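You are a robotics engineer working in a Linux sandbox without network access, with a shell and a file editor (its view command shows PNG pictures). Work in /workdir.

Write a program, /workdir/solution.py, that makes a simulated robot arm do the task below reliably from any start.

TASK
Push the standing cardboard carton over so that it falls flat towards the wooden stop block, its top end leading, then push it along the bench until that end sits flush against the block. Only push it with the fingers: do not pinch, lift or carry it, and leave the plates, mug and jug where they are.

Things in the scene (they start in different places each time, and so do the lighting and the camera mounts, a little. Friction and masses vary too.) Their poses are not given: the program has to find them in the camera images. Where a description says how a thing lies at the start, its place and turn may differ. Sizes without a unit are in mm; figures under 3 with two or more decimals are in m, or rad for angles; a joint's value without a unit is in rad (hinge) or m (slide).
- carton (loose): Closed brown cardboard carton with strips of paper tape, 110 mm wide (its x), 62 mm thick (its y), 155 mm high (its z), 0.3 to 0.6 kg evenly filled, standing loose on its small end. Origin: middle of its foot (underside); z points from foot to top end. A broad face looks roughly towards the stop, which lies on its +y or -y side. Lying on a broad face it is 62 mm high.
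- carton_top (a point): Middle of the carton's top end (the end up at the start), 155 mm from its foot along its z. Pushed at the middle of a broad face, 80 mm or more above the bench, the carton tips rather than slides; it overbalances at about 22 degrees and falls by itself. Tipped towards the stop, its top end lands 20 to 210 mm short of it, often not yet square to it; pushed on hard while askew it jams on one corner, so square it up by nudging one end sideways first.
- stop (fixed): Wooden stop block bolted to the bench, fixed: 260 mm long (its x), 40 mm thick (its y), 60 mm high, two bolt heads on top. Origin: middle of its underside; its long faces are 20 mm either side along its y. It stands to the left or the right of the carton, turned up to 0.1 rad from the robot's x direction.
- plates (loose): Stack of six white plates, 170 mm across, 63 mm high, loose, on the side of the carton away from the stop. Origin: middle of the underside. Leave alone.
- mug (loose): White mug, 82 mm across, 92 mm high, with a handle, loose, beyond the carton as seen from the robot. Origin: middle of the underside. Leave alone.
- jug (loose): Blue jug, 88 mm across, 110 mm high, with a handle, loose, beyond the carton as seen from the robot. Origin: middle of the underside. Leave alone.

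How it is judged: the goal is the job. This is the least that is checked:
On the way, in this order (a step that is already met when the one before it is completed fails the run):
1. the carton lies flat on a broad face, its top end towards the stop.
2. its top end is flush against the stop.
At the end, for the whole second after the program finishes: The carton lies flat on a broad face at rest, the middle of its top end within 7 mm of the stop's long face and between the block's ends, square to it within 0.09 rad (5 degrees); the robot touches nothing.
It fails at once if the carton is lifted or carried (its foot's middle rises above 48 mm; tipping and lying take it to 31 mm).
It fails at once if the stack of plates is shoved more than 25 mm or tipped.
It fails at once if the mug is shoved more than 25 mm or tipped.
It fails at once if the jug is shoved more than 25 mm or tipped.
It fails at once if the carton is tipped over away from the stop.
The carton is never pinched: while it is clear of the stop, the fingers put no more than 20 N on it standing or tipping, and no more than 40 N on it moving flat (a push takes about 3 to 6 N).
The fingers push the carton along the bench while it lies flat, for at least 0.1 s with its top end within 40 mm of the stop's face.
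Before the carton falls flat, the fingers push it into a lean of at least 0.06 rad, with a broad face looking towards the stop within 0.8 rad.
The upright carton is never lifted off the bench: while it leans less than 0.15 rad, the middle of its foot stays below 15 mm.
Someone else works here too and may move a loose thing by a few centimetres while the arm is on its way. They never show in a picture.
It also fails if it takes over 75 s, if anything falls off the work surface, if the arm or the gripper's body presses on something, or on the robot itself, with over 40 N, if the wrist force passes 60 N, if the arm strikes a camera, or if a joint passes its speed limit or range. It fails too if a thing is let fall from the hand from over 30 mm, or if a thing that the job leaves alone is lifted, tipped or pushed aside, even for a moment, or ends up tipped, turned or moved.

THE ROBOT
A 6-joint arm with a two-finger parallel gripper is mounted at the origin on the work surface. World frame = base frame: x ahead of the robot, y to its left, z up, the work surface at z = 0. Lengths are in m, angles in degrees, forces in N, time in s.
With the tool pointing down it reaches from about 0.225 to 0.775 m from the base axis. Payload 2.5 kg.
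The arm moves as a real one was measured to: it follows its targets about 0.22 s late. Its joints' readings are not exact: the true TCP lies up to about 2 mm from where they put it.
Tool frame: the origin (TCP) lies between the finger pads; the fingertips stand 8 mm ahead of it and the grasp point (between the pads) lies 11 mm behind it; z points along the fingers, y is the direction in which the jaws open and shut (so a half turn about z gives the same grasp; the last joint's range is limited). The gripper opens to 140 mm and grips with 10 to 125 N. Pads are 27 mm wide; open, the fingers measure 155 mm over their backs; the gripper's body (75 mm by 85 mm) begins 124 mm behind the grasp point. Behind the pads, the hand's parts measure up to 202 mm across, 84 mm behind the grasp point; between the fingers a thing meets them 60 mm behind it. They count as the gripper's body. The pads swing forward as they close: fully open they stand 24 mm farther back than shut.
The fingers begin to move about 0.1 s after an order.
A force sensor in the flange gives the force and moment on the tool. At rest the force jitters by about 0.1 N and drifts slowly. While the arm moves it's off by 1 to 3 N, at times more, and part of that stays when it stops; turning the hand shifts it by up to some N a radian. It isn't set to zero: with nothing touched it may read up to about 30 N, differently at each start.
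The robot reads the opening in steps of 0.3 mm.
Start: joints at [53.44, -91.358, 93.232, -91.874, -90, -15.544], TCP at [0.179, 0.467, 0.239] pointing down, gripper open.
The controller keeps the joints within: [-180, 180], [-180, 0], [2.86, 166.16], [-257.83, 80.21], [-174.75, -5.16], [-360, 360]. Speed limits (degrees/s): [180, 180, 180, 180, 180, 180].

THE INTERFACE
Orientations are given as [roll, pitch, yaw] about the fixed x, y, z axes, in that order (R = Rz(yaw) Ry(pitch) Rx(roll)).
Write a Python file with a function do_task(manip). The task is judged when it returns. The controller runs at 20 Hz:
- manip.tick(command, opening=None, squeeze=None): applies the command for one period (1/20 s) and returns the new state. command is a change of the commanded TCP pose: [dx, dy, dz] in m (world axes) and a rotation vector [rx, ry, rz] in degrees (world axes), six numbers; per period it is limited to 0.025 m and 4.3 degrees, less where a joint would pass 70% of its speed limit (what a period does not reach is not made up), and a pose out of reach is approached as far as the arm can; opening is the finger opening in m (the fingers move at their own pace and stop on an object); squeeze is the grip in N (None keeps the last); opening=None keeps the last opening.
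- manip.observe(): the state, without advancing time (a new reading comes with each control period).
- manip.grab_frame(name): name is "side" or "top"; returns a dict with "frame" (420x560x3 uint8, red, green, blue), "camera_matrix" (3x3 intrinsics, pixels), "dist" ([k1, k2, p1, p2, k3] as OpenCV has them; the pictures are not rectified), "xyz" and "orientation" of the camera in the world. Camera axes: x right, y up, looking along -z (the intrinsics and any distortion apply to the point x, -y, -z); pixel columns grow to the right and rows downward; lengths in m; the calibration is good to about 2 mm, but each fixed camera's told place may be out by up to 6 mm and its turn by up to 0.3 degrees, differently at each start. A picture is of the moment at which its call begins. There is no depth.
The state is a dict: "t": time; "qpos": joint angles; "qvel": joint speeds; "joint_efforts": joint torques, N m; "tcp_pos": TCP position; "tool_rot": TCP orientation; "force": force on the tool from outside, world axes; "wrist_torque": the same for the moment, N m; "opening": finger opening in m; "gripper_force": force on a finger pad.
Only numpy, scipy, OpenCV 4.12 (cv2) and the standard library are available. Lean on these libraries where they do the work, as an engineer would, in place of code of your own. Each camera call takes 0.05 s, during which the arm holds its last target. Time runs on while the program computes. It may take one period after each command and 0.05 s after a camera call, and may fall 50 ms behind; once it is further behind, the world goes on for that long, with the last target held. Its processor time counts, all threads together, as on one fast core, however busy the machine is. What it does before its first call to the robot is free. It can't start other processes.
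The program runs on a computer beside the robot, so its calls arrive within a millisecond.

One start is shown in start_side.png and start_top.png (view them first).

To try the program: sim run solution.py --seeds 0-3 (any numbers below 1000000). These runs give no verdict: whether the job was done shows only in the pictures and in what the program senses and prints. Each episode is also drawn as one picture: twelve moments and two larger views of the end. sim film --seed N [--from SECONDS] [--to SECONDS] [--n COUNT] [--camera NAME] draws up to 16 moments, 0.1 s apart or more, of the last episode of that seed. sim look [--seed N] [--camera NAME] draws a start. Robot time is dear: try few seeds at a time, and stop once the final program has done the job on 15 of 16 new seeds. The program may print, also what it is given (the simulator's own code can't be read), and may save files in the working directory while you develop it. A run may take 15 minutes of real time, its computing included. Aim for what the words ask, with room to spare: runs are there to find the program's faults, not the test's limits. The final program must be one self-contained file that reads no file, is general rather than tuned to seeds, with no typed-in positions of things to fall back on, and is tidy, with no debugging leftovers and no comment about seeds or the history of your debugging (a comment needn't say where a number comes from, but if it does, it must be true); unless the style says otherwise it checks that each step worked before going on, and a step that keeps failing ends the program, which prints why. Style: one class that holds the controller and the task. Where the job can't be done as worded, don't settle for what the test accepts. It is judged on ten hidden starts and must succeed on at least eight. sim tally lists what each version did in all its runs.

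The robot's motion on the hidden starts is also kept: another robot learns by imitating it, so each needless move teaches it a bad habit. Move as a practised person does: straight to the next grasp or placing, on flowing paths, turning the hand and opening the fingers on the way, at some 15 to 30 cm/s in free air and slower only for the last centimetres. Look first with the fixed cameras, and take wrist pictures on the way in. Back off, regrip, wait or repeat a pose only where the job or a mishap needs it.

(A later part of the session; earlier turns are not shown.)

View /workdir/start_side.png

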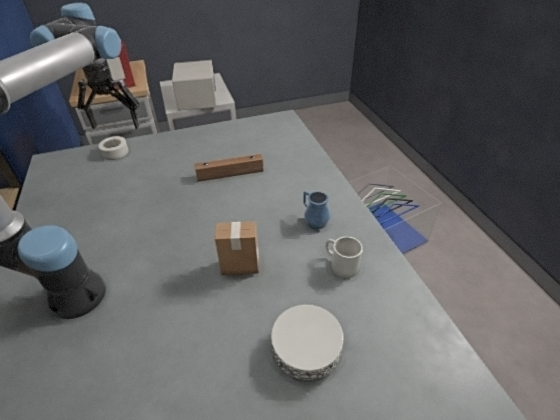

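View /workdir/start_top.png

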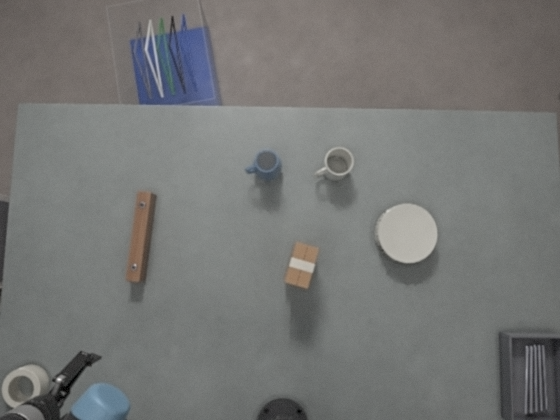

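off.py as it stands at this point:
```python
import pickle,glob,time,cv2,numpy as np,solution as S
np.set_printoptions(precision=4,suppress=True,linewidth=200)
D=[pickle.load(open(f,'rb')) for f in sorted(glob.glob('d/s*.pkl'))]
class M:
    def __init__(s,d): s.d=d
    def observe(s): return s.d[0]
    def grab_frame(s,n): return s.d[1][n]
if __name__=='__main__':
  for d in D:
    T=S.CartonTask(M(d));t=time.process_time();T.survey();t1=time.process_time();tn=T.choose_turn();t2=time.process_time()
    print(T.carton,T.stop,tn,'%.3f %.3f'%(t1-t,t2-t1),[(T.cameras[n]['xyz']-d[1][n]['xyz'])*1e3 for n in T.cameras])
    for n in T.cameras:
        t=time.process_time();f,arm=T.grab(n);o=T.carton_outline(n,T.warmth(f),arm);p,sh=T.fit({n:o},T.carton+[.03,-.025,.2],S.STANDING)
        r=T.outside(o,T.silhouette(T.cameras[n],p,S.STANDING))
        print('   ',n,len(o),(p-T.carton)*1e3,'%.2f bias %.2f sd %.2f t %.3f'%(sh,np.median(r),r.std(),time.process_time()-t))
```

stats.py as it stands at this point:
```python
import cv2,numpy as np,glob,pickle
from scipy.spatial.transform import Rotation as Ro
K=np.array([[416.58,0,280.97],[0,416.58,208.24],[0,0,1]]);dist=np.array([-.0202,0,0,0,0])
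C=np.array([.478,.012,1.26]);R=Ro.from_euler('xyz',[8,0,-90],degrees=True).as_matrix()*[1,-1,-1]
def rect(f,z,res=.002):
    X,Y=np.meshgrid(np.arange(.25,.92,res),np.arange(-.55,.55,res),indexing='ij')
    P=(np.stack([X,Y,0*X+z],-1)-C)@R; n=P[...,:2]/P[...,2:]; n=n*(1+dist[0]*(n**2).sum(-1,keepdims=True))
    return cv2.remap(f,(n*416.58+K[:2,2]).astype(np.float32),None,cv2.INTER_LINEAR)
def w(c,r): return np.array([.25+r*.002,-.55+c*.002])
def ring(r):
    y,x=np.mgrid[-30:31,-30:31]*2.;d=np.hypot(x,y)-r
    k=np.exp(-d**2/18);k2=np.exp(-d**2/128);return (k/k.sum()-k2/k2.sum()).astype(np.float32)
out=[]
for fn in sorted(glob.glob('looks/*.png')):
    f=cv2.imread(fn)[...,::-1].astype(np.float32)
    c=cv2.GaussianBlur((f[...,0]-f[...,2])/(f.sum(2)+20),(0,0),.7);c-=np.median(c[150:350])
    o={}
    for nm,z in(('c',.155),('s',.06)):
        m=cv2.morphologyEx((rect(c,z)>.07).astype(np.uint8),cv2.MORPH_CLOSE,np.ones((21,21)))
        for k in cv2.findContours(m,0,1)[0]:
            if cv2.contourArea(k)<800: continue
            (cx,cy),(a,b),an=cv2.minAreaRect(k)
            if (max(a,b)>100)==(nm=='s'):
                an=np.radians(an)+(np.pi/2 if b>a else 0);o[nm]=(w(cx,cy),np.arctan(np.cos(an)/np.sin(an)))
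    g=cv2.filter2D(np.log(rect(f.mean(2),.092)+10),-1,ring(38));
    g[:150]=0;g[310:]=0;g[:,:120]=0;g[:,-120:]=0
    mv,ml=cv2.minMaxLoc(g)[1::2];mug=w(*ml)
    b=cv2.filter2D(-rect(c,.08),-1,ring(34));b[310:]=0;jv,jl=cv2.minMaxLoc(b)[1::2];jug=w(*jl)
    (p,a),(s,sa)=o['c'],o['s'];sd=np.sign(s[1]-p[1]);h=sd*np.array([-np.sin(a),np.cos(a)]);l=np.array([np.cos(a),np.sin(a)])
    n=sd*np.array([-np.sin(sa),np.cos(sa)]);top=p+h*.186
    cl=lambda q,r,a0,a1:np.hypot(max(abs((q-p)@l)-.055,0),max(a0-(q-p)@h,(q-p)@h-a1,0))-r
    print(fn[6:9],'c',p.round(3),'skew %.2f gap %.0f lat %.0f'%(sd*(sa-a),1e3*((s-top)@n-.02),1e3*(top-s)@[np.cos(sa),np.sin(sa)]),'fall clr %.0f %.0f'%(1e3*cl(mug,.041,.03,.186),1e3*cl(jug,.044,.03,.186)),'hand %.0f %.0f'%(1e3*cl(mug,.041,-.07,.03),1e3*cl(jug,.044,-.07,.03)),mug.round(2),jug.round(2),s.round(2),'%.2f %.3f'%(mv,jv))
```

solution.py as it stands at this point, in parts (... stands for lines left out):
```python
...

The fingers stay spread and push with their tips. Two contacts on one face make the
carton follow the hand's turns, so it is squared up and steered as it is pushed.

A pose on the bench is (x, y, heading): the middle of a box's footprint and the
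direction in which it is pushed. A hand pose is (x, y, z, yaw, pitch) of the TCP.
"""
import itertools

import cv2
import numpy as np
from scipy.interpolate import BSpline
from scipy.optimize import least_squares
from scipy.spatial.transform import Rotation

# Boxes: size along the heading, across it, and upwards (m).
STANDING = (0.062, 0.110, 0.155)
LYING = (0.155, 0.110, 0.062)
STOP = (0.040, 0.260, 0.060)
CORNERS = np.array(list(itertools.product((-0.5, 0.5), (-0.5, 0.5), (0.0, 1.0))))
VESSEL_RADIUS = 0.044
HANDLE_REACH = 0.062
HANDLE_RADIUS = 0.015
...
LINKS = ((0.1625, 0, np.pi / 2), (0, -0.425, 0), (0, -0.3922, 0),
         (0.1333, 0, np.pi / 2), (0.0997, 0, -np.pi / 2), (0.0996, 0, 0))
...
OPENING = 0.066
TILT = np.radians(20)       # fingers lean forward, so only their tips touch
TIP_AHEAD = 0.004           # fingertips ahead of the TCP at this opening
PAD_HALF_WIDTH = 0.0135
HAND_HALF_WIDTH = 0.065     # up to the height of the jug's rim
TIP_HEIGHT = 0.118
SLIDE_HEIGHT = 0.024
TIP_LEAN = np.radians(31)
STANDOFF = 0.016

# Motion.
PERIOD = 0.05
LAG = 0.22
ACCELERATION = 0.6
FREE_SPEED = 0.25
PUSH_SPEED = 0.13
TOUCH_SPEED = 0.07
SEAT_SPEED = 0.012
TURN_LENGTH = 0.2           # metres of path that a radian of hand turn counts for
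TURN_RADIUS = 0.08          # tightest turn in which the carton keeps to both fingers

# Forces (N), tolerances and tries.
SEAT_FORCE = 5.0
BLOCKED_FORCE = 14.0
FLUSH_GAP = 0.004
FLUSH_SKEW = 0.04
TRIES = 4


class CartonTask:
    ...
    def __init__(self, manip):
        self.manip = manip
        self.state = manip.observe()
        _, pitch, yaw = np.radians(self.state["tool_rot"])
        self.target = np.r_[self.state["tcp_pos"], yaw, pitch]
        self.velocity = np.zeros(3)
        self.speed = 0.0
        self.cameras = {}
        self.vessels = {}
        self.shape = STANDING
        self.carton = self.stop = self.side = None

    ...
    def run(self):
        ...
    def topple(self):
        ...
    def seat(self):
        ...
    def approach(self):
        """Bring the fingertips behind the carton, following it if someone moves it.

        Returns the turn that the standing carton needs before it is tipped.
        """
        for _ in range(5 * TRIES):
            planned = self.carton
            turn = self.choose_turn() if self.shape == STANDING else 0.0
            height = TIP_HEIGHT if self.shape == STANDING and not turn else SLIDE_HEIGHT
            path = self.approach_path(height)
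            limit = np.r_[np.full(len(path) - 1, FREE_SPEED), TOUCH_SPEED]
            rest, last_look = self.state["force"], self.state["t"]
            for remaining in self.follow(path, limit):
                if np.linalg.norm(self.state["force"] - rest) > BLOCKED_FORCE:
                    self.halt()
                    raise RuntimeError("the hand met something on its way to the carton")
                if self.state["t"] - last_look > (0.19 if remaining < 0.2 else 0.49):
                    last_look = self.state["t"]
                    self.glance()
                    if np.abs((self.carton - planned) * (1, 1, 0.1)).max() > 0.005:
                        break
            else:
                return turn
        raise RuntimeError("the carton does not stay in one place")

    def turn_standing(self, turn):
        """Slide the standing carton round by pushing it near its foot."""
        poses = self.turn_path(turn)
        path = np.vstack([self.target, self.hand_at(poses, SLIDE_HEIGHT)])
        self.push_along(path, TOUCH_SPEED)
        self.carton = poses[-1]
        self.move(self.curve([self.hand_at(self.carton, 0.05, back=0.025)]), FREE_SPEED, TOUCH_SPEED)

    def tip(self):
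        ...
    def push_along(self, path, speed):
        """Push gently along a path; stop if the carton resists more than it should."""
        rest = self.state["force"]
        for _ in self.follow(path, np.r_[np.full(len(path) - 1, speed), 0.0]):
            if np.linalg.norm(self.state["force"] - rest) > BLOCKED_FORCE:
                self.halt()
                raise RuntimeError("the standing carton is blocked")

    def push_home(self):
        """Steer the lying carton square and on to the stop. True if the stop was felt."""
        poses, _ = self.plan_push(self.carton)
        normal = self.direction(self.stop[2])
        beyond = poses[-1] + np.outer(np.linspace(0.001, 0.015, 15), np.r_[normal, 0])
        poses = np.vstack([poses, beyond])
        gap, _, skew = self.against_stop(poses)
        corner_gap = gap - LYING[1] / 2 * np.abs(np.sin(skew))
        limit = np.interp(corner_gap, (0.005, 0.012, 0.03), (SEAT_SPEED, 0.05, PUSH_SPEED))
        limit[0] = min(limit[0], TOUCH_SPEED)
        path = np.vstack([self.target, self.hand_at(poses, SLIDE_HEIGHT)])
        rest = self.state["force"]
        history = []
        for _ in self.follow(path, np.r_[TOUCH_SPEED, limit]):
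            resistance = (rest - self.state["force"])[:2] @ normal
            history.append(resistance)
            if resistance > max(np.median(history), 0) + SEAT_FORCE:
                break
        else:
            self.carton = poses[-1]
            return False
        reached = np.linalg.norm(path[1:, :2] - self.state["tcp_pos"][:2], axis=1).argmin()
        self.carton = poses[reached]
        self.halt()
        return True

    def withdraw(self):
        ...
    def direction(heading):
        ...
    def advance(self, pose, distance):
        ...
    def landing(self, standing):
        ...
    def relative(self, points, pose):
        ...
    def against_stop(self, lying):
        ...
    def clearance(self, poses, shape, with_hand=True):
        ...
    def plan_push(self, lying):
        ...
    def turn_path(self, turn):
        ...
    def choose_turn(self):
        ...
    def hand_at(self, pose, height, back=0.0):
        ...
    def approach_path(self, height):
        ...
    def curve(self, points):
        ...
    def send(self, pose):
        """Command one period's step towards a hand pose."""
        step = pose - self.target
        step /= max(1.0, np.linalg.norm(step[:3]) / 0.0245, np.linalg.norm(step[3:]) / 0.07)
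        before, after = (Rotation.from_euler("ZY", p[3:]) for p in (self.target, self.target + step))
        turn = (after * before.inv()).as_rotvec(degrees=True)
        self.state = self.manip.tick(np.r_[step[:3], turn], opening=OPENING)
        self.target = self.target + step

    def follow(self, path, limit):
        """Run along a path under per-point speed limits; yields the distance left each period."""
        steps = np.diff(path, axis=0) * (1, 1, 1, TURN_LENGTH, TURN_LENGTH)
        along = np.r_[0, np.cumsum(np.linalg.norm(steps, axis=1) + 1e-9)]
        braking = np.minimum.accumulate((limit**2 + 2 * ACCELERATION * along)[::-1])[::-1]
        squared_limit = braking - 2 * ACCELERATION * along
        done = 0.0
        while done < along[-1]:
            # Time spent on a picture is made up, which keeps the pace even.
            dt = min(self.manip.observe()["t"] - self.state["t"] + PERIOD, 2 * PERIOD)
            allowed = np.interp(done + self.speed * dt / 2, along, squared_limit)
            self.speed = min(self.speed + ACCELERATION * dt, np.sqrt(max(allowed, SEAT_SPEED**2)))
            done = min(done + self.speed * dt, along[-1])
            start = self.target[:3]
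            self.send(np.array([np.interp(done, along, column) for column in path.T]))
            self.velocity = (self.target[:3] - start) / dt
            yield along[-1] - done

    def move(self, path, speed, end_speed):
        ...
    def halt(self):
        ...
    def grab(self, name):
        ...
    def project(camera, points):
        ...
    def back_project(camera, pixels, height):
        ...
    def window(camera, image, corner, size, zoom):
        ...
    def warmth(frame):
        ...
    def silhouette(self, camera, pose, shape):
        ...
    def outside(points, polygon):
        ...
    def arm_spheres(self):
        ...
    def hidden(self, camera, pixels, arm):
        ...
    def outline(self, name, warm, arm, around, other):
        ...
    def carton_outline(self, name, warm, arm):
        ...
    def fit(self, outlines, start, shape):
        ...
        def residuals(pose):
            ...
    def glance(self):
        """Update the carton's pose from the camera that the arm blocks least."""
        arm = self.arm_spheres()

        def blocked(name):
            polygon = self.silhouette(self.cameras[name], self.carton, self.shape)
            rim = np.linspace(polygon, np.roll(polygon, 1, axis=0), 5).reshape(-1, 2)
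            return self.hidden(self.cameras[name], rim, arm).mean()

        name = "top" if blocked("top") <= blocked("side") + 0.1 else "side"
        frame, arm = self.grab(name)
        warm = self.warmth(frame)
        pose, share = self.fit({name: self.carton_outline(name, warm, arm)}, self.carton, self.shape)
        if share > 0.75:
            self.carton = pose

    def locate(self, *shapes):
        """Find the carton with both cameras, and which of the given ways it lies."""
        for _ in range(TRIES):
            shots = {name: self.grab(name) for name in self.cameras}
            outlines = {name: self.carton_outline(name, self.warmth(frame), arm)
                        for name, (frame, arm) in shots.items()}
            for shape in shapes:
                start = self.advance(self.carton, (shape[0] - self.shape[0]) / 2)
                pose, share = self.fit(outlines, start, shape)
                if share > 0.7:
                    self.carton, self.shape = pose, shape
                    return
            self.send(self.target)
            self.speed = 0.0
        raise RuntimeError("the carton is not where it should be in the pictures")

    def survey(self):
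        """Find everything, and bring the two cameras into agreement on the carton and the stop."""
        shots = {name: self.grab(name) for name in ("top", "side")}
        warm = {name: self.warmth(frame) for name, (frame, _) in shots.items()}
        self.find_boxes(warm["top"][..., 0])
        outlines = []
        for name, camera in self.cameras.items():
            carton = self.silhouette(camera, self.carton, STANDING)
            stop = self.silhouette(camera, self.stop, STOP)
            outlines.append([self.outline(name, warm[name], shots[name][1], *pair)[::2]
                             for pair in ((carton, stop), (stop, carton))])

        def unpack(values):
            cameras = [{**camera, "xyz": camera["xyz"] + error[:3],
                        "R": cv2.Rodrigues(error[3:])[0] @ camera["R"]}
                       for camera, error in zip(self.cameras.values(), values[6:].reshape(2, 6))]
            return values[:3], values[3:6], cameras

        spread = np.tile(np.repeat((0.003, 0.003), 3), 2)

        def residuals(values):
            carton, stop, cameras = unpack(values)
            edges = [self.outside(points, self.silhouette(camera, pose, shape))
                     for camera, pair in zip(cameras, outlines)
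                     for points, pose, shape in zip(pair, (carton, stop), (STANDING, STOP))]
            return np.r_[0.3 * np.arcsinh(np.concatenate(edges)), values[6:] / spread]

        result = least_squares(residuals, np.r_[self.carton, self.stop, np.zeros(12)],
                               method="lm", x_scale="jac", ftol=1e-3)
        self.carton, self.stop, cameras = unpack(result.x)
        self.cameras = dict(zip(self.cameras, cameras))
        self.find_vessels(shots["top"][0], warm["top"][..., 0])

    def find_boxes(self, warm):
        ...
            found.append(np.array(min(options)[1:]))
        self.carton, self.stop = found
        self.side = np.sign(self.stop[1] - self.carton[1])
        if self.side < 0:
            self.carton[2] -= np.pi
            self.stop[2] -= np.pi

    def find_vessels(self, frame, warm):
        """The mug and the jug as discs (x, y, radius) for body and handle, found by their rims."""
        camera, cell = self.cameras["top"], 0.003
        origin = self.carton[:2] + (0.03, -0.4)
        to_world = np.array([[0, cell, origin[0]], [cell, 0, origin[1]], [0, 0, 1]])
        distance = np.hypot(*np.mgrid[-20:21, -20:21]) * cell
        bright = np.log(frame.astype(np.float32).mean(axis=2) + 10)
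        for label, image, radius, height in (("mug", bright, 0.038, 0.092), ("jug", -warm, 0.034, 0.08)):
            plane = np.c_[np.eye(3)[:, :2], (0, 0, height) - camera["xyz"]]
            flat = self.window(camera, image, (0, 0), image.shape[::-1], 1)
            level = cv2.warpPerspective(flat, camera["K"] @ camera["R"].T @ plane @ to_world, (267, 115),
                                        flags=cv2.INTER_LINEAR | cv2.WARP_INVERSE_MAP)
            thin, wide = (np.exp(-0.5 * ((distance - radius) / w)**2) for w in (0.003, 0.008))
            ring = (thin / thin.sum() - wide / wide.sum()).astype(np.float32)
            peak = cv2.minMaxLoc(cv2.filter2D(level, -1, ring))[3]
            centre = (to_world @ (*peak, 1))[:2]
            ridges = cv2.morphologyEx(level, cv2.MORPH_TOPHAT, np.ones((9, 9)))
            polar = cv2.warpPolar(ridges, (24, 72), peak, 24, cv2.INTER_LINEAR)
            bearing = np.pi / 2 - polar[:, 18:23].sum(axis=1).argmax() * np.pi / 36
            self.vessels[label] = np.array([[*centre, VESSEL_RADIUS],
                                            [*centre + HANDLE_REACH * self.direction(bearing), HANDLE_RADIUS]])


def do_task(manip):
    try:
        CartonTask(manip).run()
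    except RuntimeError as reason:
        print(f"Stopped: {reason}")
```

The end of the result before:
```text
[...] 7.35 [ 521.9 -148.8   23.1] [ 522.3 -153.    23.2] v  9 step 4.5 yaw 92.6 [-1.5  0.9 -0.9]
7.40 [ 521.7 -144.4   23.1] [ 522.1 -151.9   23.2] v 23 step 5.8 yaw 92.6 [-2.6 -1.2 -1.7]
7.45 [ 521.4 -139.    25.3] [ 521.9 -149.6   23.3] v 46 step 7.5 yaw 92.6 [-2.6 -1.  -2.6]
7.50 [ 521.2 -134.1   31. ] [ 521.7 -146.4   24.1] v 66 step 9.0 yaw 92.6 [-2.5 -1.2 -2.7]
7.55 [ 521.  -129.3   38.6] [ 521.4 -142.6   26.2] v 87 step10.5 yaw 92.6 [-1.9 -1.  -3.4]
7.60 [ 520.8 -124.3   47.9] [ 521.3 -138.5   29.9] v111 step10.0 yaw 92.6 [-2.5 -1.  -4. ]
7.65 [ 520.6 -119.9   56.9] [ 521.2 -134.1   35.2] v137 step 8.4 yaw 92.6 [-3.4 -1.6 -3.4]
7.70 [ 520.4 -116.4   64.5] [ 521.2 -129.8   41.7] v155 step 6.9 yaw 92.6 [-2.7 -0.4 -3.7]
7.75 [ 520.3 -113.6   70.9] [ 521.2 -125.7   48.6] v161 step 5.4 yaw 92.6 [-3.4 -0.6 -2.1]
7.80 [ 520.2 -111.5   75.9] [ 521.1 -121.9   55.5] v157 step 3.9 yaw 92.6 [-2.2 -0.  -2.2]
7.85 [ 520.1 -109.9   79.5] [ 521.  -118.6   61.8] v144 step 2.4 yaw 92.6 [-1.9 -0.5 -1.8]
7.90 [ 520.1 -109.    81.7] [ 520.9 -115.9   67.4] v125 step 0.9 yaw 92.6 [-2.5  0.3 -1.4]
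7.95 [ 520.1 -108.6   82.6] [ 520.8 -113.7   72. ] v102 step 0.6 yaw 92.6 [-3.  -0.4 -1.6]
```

```bash
cd /workdir; python3 - <<'E'
s=open('solution.py').read()
def rep(a,b):
    global s
    assert s.count(a)==1,a
    s=s.replace(a,b)
rep("import itertools\n","import itertools\nfrom collections import deque\n")
rep("SEAT_FORCE = 5.0","SEAT_FORCE = 11.0           # well above the 3 to 6 N of sliding")
rep("LAG = 0.22\n","")
rep("        self.speed = 0.0\n        self.cameras = {}\n        self.vessels = {}\n","        self.speed = 0.0\n        self.forces = deque([self.state[\"force\"]], maxlen=6)\n        self.cameras = {}\n        self.vessels = {}\n        self.rim_scores = {}\n")
rep('''        rest = self.state["force"]
        history = []
        for _ in self.follow(path, np.r_[TOUCH_SPEED, limit]):
            resistance = (rest - self.state["force"])[:2] @ normal
            history.append(resistance)
            if resistance > max(np.median(history), 0) + SEAT_FORCE:
''','''        rest = self.mean_force()
        for _ in self.follow(path, np.r_[TOUCH_SPEED, limit]):
            if (rest - self.state["force"])[:2] @ normal > SEAT_FORCE:
''')
rep('        rest = self.state["force"]\n','        rest = self.mean_force()\n')
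rep('rest, last_look = self.state["force"], self.state["t"]','last_look = self.state["t"]')
rep('''                if np.linalg.norm(self.state["force"] - rest) > BLOCKED_FORCE:
                    self.halt()
                    raise RuntimeError("the hand met''','''                if np.linalg.norm(self.state["force"] - self.forces[0]) > BLOCKED_FORCE:
                    self.halt()
                    raise RuntimeError("the hand met''')
rep('''                    self.glance()
                    if np.abs((self.carton - planned) * (1, 1, 0.1)).max() > 0.005:
''','''                    vessel_moved = self.glance()
                    if vessel_moved or np.abs((self.carton - planned) * (1, 1, 0.1)).max() > 0.005:
''')
rep('''        self.target = self.target + step
''','''        self.target = self.target + step
        self.forces.append(self.state["force"])

    def mean_force(self):
        return np.mean(self.forces, axis=0)
''')
rep('''        while done < along[-1]:
''','''        # A path that ends on the move hands its last part-step over to the next one.
        while done < along[-1] - limit[-1] * PERIOD:
''')
rep('''        """Update the carton's pose from the camera that the arm blocks least."""''','''        """Update the carton from the camera that the arm blocks least. True if a vessel moved."""''')
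rep('''            self.carton = pose

''','''            self.carton = pose
        return name == "top" and self.find_vessels(frame, warm, arm)

''')
rep('''            outlines = {name: self.carton_outline(name, self.warmth(frame), arm)
                        for name, (frame, arm) in shots.items()}
''','''            warm = {name: self.warmth(frame) for name, (frame, _) in shots.items()}
            outlines = {name: self.carton_outline(name, warm[name], arm) for name, (_, arm) in shots.items()}
            self.find_vessels(shots["top"][0], warm["top"], shots["top"][1])
''')
rep('self.find_vessels(shots["top"][0], warm["top"][..., 0])','self.find_vessels(shots["top"][0], warm["top"], shots["top"][1])')
a=s.index("    def find_vessels");b=s.index("\n\ndef do_task")
s=s[:a]+'''    def find_vessels(self, frame, warm, arm):
        """Find the mug and the jug by their rims, as discs (x, y, radius) for body and handle.

        They are sought beyond the carton at first and near their last place afterwards.
        Returns True if one of them has moved.
        """
        camera, cell, moved = self.cameras["top"], 0.003, False
        bright = np.log(cv2.cvtColor(frame, cv2.COLOR_RGB2GRAY).astype(np.float32) + 10)
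        distance = np.hypot(*np.mgrid[-20:21, -20:21]) * cell
        for label, image, radius, height in (("mug", bright, 0.038, 0.092), ("jug", -warm[..., 0], 0.034, 0.08)):
            known = self.vessels.get(label)
            if known is None:
                middle, reach = self.carton[:2] + (0.2, 0), (0.16, 0.36)
            else:
                middle, reach = known[0, :2], (0.12, 0.12)
            xs, ys = (np.arange(m - r, m + r, cell) for m, r in zip(middle, reach))
            grid = np.stack(np.meshgrid(xs, ys, height), axis=-1).reshape(-1, 3)
            pixels = self.project(camera, grid).reshape(len(ys), len(xs), 2).astype(np.float32)
            flat = self.window(camera, image, (0, 0), image.shape[::-1], 1)
            level = cv2.remap(flat, pixels, None, cv2.INTER_LINEAR)
            thin, wide = (np.exp(-0.5 * ((distance - radius) / w)**2) for w in (0.003, 0.008))
            ring = (thin / thin.sum() - wide / wide.sum()).astype(np.float32)
            _, score, _, (column, row) = cv2.minMaxLoc(cv2.filter2D(level, -1, ring))
            centre = np.array([xs[column], ys[row]])
            if known is not None:
                if (score < 0.7 * self.rim_scores[label] or np.linalg.norm(centre - middle) < 0.008
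                        or self.hidden(camera, pixels[row, column][None], arm)[0]):
                    continue
                moved = True
            ridges = cv2.morphologyEx(level, cv2.MORPH_TOPHAT, np.ones((9, 9)))
            polar = cv2.warpPolar(ridges, (24, 72), (column, row), 24, cv2.WARP_FILL_OUTLIERS)
            bearing = polar[:, 18:23].sum(axis=1).argmax() * 2 * np.pi / len(polar)
            handle = centre + HANDLE_REACH * self.direction(bearing)
            self.vessels[label] = np.array([[*centre, VESSEL_RADIUS], [*handle, HANDLE_RADIUS]])
            self.rim_scores.setdefault(label, score)
        return moved
'''+s[b:]
open('solution.py','w').write(s)
E
cat > off2.py <<'E'
from off import *
from scipy.spatial.transform import Rotation as Ro
cam=D[0][1]['top'];ims=[]
for fn in sorted(glob.glob('looks/*.png')):
    f=np.ascontiguousarray(cv2.imread(fn)[...,::-1])
    T=S.CartonTask(M((D[0][0],{'top':{**cam,'frame':f,'xyz':np.array([.478,.012,1.26]),'orientation':[8,0,-90]}})))
    f,arm=T.grab('top');w=T.warmth(f);T.find_boxes(w[...,0]);c=T.cameras['top']
    T.carton,sh=T.fit({'top':T.carton_outline('top',w,arm)},T.carton,S.STANDING)
    T.find_vessels(f,w,arm);t=time.process_time();mv=T.find_vessels(f,w,arm);t=time.process_time()-t
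    t2=time.process_time();tn=T.choose_turn();t2=time.process_time()-t2;l=T.landing(T.turn_path(tn)[-1]);r,bad=T.plan_push(l)
    print(fn[6:9],'%.2f'%sh,mv,'%.3f %.3f'%(t,t2),tn,np.array(T.against_stop(l)),'end %.0f clr %.0f bad %.3f maxskew %.2f'%(1e3*T.against_stop(r[-1])[1],1e3*T.clearance(r,S.LYING).min(),bad,np.abs(r[:,2]-T.stop[2]).max()))
    im=f[...,::-1].copy()
    for d in np.vstack(list(T.vessels.values())): cv2.circle(im,tuple(T.project(c,np.array([[d[0],d[1],.08]]))[0].round().astype(int).tolist()),int(d[2]*355),(0,0,255))
    for p in r[[0,15,-1]]: cv2.polylines(im,[T.silhouette(c,p,S.LYING).round().astype(np.int32)],True,(0,255,0))
    ims.append(im[120:320,120:440])
cv2.imwrite('m.png',np.vstack([np.hstack(ims[i:i+6]) for i in range(0,60,6)]))
E
python3 off2.py
```

View /workdir/m.png

```text
100 1.00 False 0.016 0.002 0.0 [ 0.1687  0.0472 -0.4216] end 13 clr 45 bad 0.000 maxskew 0.42
101 1.00 False 0.020 0.008 -0.15 [0.1987 0.039  0.1466] end 53 clr 46 bad 0.000 maxskew 0.15
102 1.00 False 0.014 0.010 0.15 [ 0.1046 -0.085  -0.0116] end -69 clr 126 bad 0.000 maxskew 0.26
103 1.00 False 0.013 0.001 0.0 [ 0.2213 -0.013  -0.2328] end -38 clr 52 bad 0.000 maxskew 0.23
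104 1.00 False 0.013 0.001 0.0 [ 0.2265 -0.038  -0.1847] end -45 clr 39 bad 0.000 maxskew 0.18
105 1.00 False 0.023 0.001 0.0 [ 0.2168  0.0039 -0.0858] end -5 clr 80 bad 0.000 maxskew 0.09
106 0.91 True 0.012 0.001 0.0 [ 0.1582 -0.0556  0.1867] end -42 clr 101 bad 0.000 maxskew 0.19
107 0.79 False 0.016 0.009 0.0 [ 0.1107  0.0617 -0.1801] end 53 clr 17 bad 0.000 maxskew 0.18
108 1.00 False 0.013 0.001 0.0 [ 0.1607  0.09   -0.0419] end 72 clr 30 bad 0.000 maxskew 0.17
109 1.00 False 0.017 0.001 0.0 [0.03   0.0895 0.1204] end 90 clr 107 bad 0.000 maxskew 0.12
110 1.00 False 0.013 0.001 0.0 [0.2166 0.0062 0.0948] end 16 clr 70 bad 0.000 maxskew 0.09
111 1.00 False 0.023 0.001 0.0 [ 0.2416  0.0556 -0.2665] end 25 clr 55 bad 0.000 maxskew 0.27
112 1.00 False 0.011 0.001 0.0 [ 0.1207  0.0138 -0.1059] end 8 clr 176 bad 0.000 maxskew 0.11
113 1.00 False 0.021 0.001 0.0 [ 0.0745 -0.026   0.1895] end -20 clr 139 bad 0.000 maxskew 0.19
114 0.95 False 0.013 0.001 0.0 [ 0.2471 -0.0185 -0.2395] end -38 clr 41 bad 0.000 maxskew 0.24
115 1.00 False 0.024 0.002 0.0 [ 0.207  -0.1002 -0.0403] end -56 clr 66 bad 0.000 maxskew 0.34
116 1.00 False 0.013 0.002 0.0 [ 0.1945 -0.0173  0.2597] end 7 clr 147 bad 0.000 maxskew 0.26
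117 1.00 False 0.015 0.001 0.0 [ 0.1468 -0.0841 -0.1526] end -61 clr 150 bad 0.000 maxskew 0.29
118 1.00 False 0.014 0.003 0.0 [ 0.215  -0.0014 -0.2701] end -29 clr 97 bad 0.000 maxskew 0.27
119 0.98 False 0.026 0.001 0.0 [ 0.0768 -0.0604 -0.1178] end -57 clr 67 bad 0.000 maxskew 0.12
120 0.99 False 0.015 0.001 0.0 [0.1639 0.0073 0.0561] end 12 clr 49 bad 0.000 maxskew 0.06
121 1.00 False 0.020 0.008 -0.15 [ 0.1858  0.086  -0.0157] end 55 clr 51 bad 0.000 maxskew 0.26
122 0.80 True 0.013 0.011 0.15 [ 0.2185 -0.0858  0.224 ] end -55 clr 58 bad 0.000 maxskew 0.22
123 1.00 False 0.026 0.007 0.25 [ 0.0325 -0.0749  0.262 ] end -70 clr 96 bad 0.000 maxskew 0.26
124 1.00 False 0.012 0.008 -0.15 [ 0.1099  0.0889 -0.0963] end 67 clr 113 bad 0.000 maxskew 0.31
125 1.00 False 0.025 0.003 0.0 [ 0.2009 -0.0635 -0.1034] end -55 clr 132 bad 0.000 maxskew 0.10
126 1.00 False 0.014 0.007 -0.15 [0.0312 0.074  0.0635] end 74 clr 123 bad 0.000 maxskew 0.06
127 1.00 False 0.015 0.001 0.0 [0.19   0.0072 0.0385] end 11 clr 52 bad 0.000 maxskew 0.04
128 1.00 False 0.016 0.002 0.0 [ 0.1306 -0.0003 -0.1933] end -12 clr 117 bad 0.000 maxskew 0.19
129 1.00 False 0.018 0.001 0.0 [ 0.2066 -0.0095  0.262 ] end 16 clr 112 bad 0.000 maxskew 0.26
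130 1.00 False 0.012 0.002 0.0 [ 0.2187  0.0164 -0.0705] end 9 clr 90 bad 0.000 maxskew 0.07
131 1.00 False 0.021 0.001 0.0 [ 0.1573  0.0231 -0.0094] end 22 clr 76 bad 0.000 maxskew 0.01
132 1.00 False 0.012 0.001 0.0 [0.152  0.0646 0.1097] end 55 clr 96 bad 0.000 maxskew 0.14
133 1.00 False 0.025 0.009 -0.15 [0.1453 0.0776 0.0706] end 54 clr 45 bad 0.000 maxskew 0.28
134 1.00 False 0.014 0.001 0.0 [0.1255 0.0258 0.1685] end 35 clr 101 bad 0.000 maxskew 0.17
135 1.00 True 0.021 0.002 0.0 [ 0.1202 -0.024   0.2035] end -13 clr 81 bad 0.000 maxskew 0.20
136 1.00 False 0.012 0.001 0.0 [ 0.0847 -0.0513 -0.0196] end -52 clr 151 bad 0.000 maxskew 0.02
137 0.97 False 0.027 0.002 0.0 [0.1825 0.0012 0.1415] end 13 clr 104 bad 0.000 maxskew 0.14
138 0.81 False 0.017 0.010 -0.5 [ 0.216   0.0853 -0.0418] end 79 clr 40 bad 0.000 maxskew 0.05
139 0.99 False 0.023 0.001 0.0 [ 0.1439 -0.0753 -0.1864] end -57 clr 70 bad 0.000 maxskew 0.26
140 1.00 False 0.012 0.001 0.0 [0.1467 0.0322 0.0178] end 33 clr 97 bad 0.000 maxskew 0.02
141 1.00 False 0.019 0.002 0.0 [0.1232 0.046  0.0404] end 48 clr 90 bad 0.000 maxskew 0.04
142 0.96 False 0.013 0.001 0.0 [0.2139 0.0827 0.4276] end 78 clr 80 bad 0.000 maxskew 0.43
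143 1.00 False 0.013 0.001 0.0 [0.2143 0.0329 0.313 ] end 55 clr 79 bad 0.000 maxskew 0.31
144 1.00 False 0.021 0.002 0.0 [0.184  0.0688 0.0075] end 65 clr 41 bad 0.000 maxskew 0.03
145 1.00 False 0.014 0.001 0.0 [ 0.0146  0.0029 -0.2169] end 1 clr 113 bad 0.000 maxskew 0.22
146 1.00 False 0.018 0.001 0.0 [ 0.1286 -0.0589 -0.1949] end -55 clr 84 bad 0.000 maxskew 0.19
147 1.00 False 0.012 0.002 0.0 [ 0.0479 -0.021   0.1639] end -18 clr 121 bad 0.000 maxskew 0.16
148 1.00 False 0.016 0.001 0.0 [0.2275 0.0073 0.039 ] end 11 clr 51 bad 0.000 maxskew 0.04
149 1.00 False 0.012 0.001 0.0 [ 0.1444 -0.0032 -0.0165] end -4 clr 98 bad 0.000 maxskew 0.02
150 1.00 False 0.014 0.001 0.0 [ 0.1403 -0.0202 -0.1269] end -28 clr 99 bad 0.000 maxskew 0.13
151 1.00 False 0.012 0.001 0.0 [ 0.174  -0.0213 -0.1662] end -35 clr 79 bad 0.000 maxskew 0.17
152 0.92 False 0.015 0.001 0.0 [ 0.2221 -0.0658 -0.1955] end -55 clr 39 bad 0.000 maxskew 0.20
153 0.99 False 0.018 0.008 -0.25 [ 0.1298  0.0582 -0.0326] end 56 clr 35 bad 0.000 maxskew 0.03
154 1.00 False 0.015 0.002 0.0 [ 0.1296 -0.0119 -0.2057] end -24 clr 117 bad 0.000 maxskew 0.21
155 1.00 False 0.024 0.001 0.0 [ 0.1756  0.042  -0.1055] end 33 clr 120 bad 0.000 maxskew 0.11
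156 0.99 False 0.013 0.002 0.0 [ 0.196   0.013  -0.0146] end 12 clr 90 bad 0.000 maxskew 0.01
157 1.00 False 0.019 0.001 0.0 [0.223  0.0146 0.111 ] end 26 clr 105 bad 0.000 maxskew 0.11
158 1.00 False 0.013 0.002 0.0 [ 0.1386  0.0085 -0.2189] end -5 clr 88 bad 0.000 maxskew 0.22
159 1.00 False 0.027 0.002 0.0 [0.1321 0.0822 0.0011] end 57 clr 41 bad 0.000 maxskew 0.32
```

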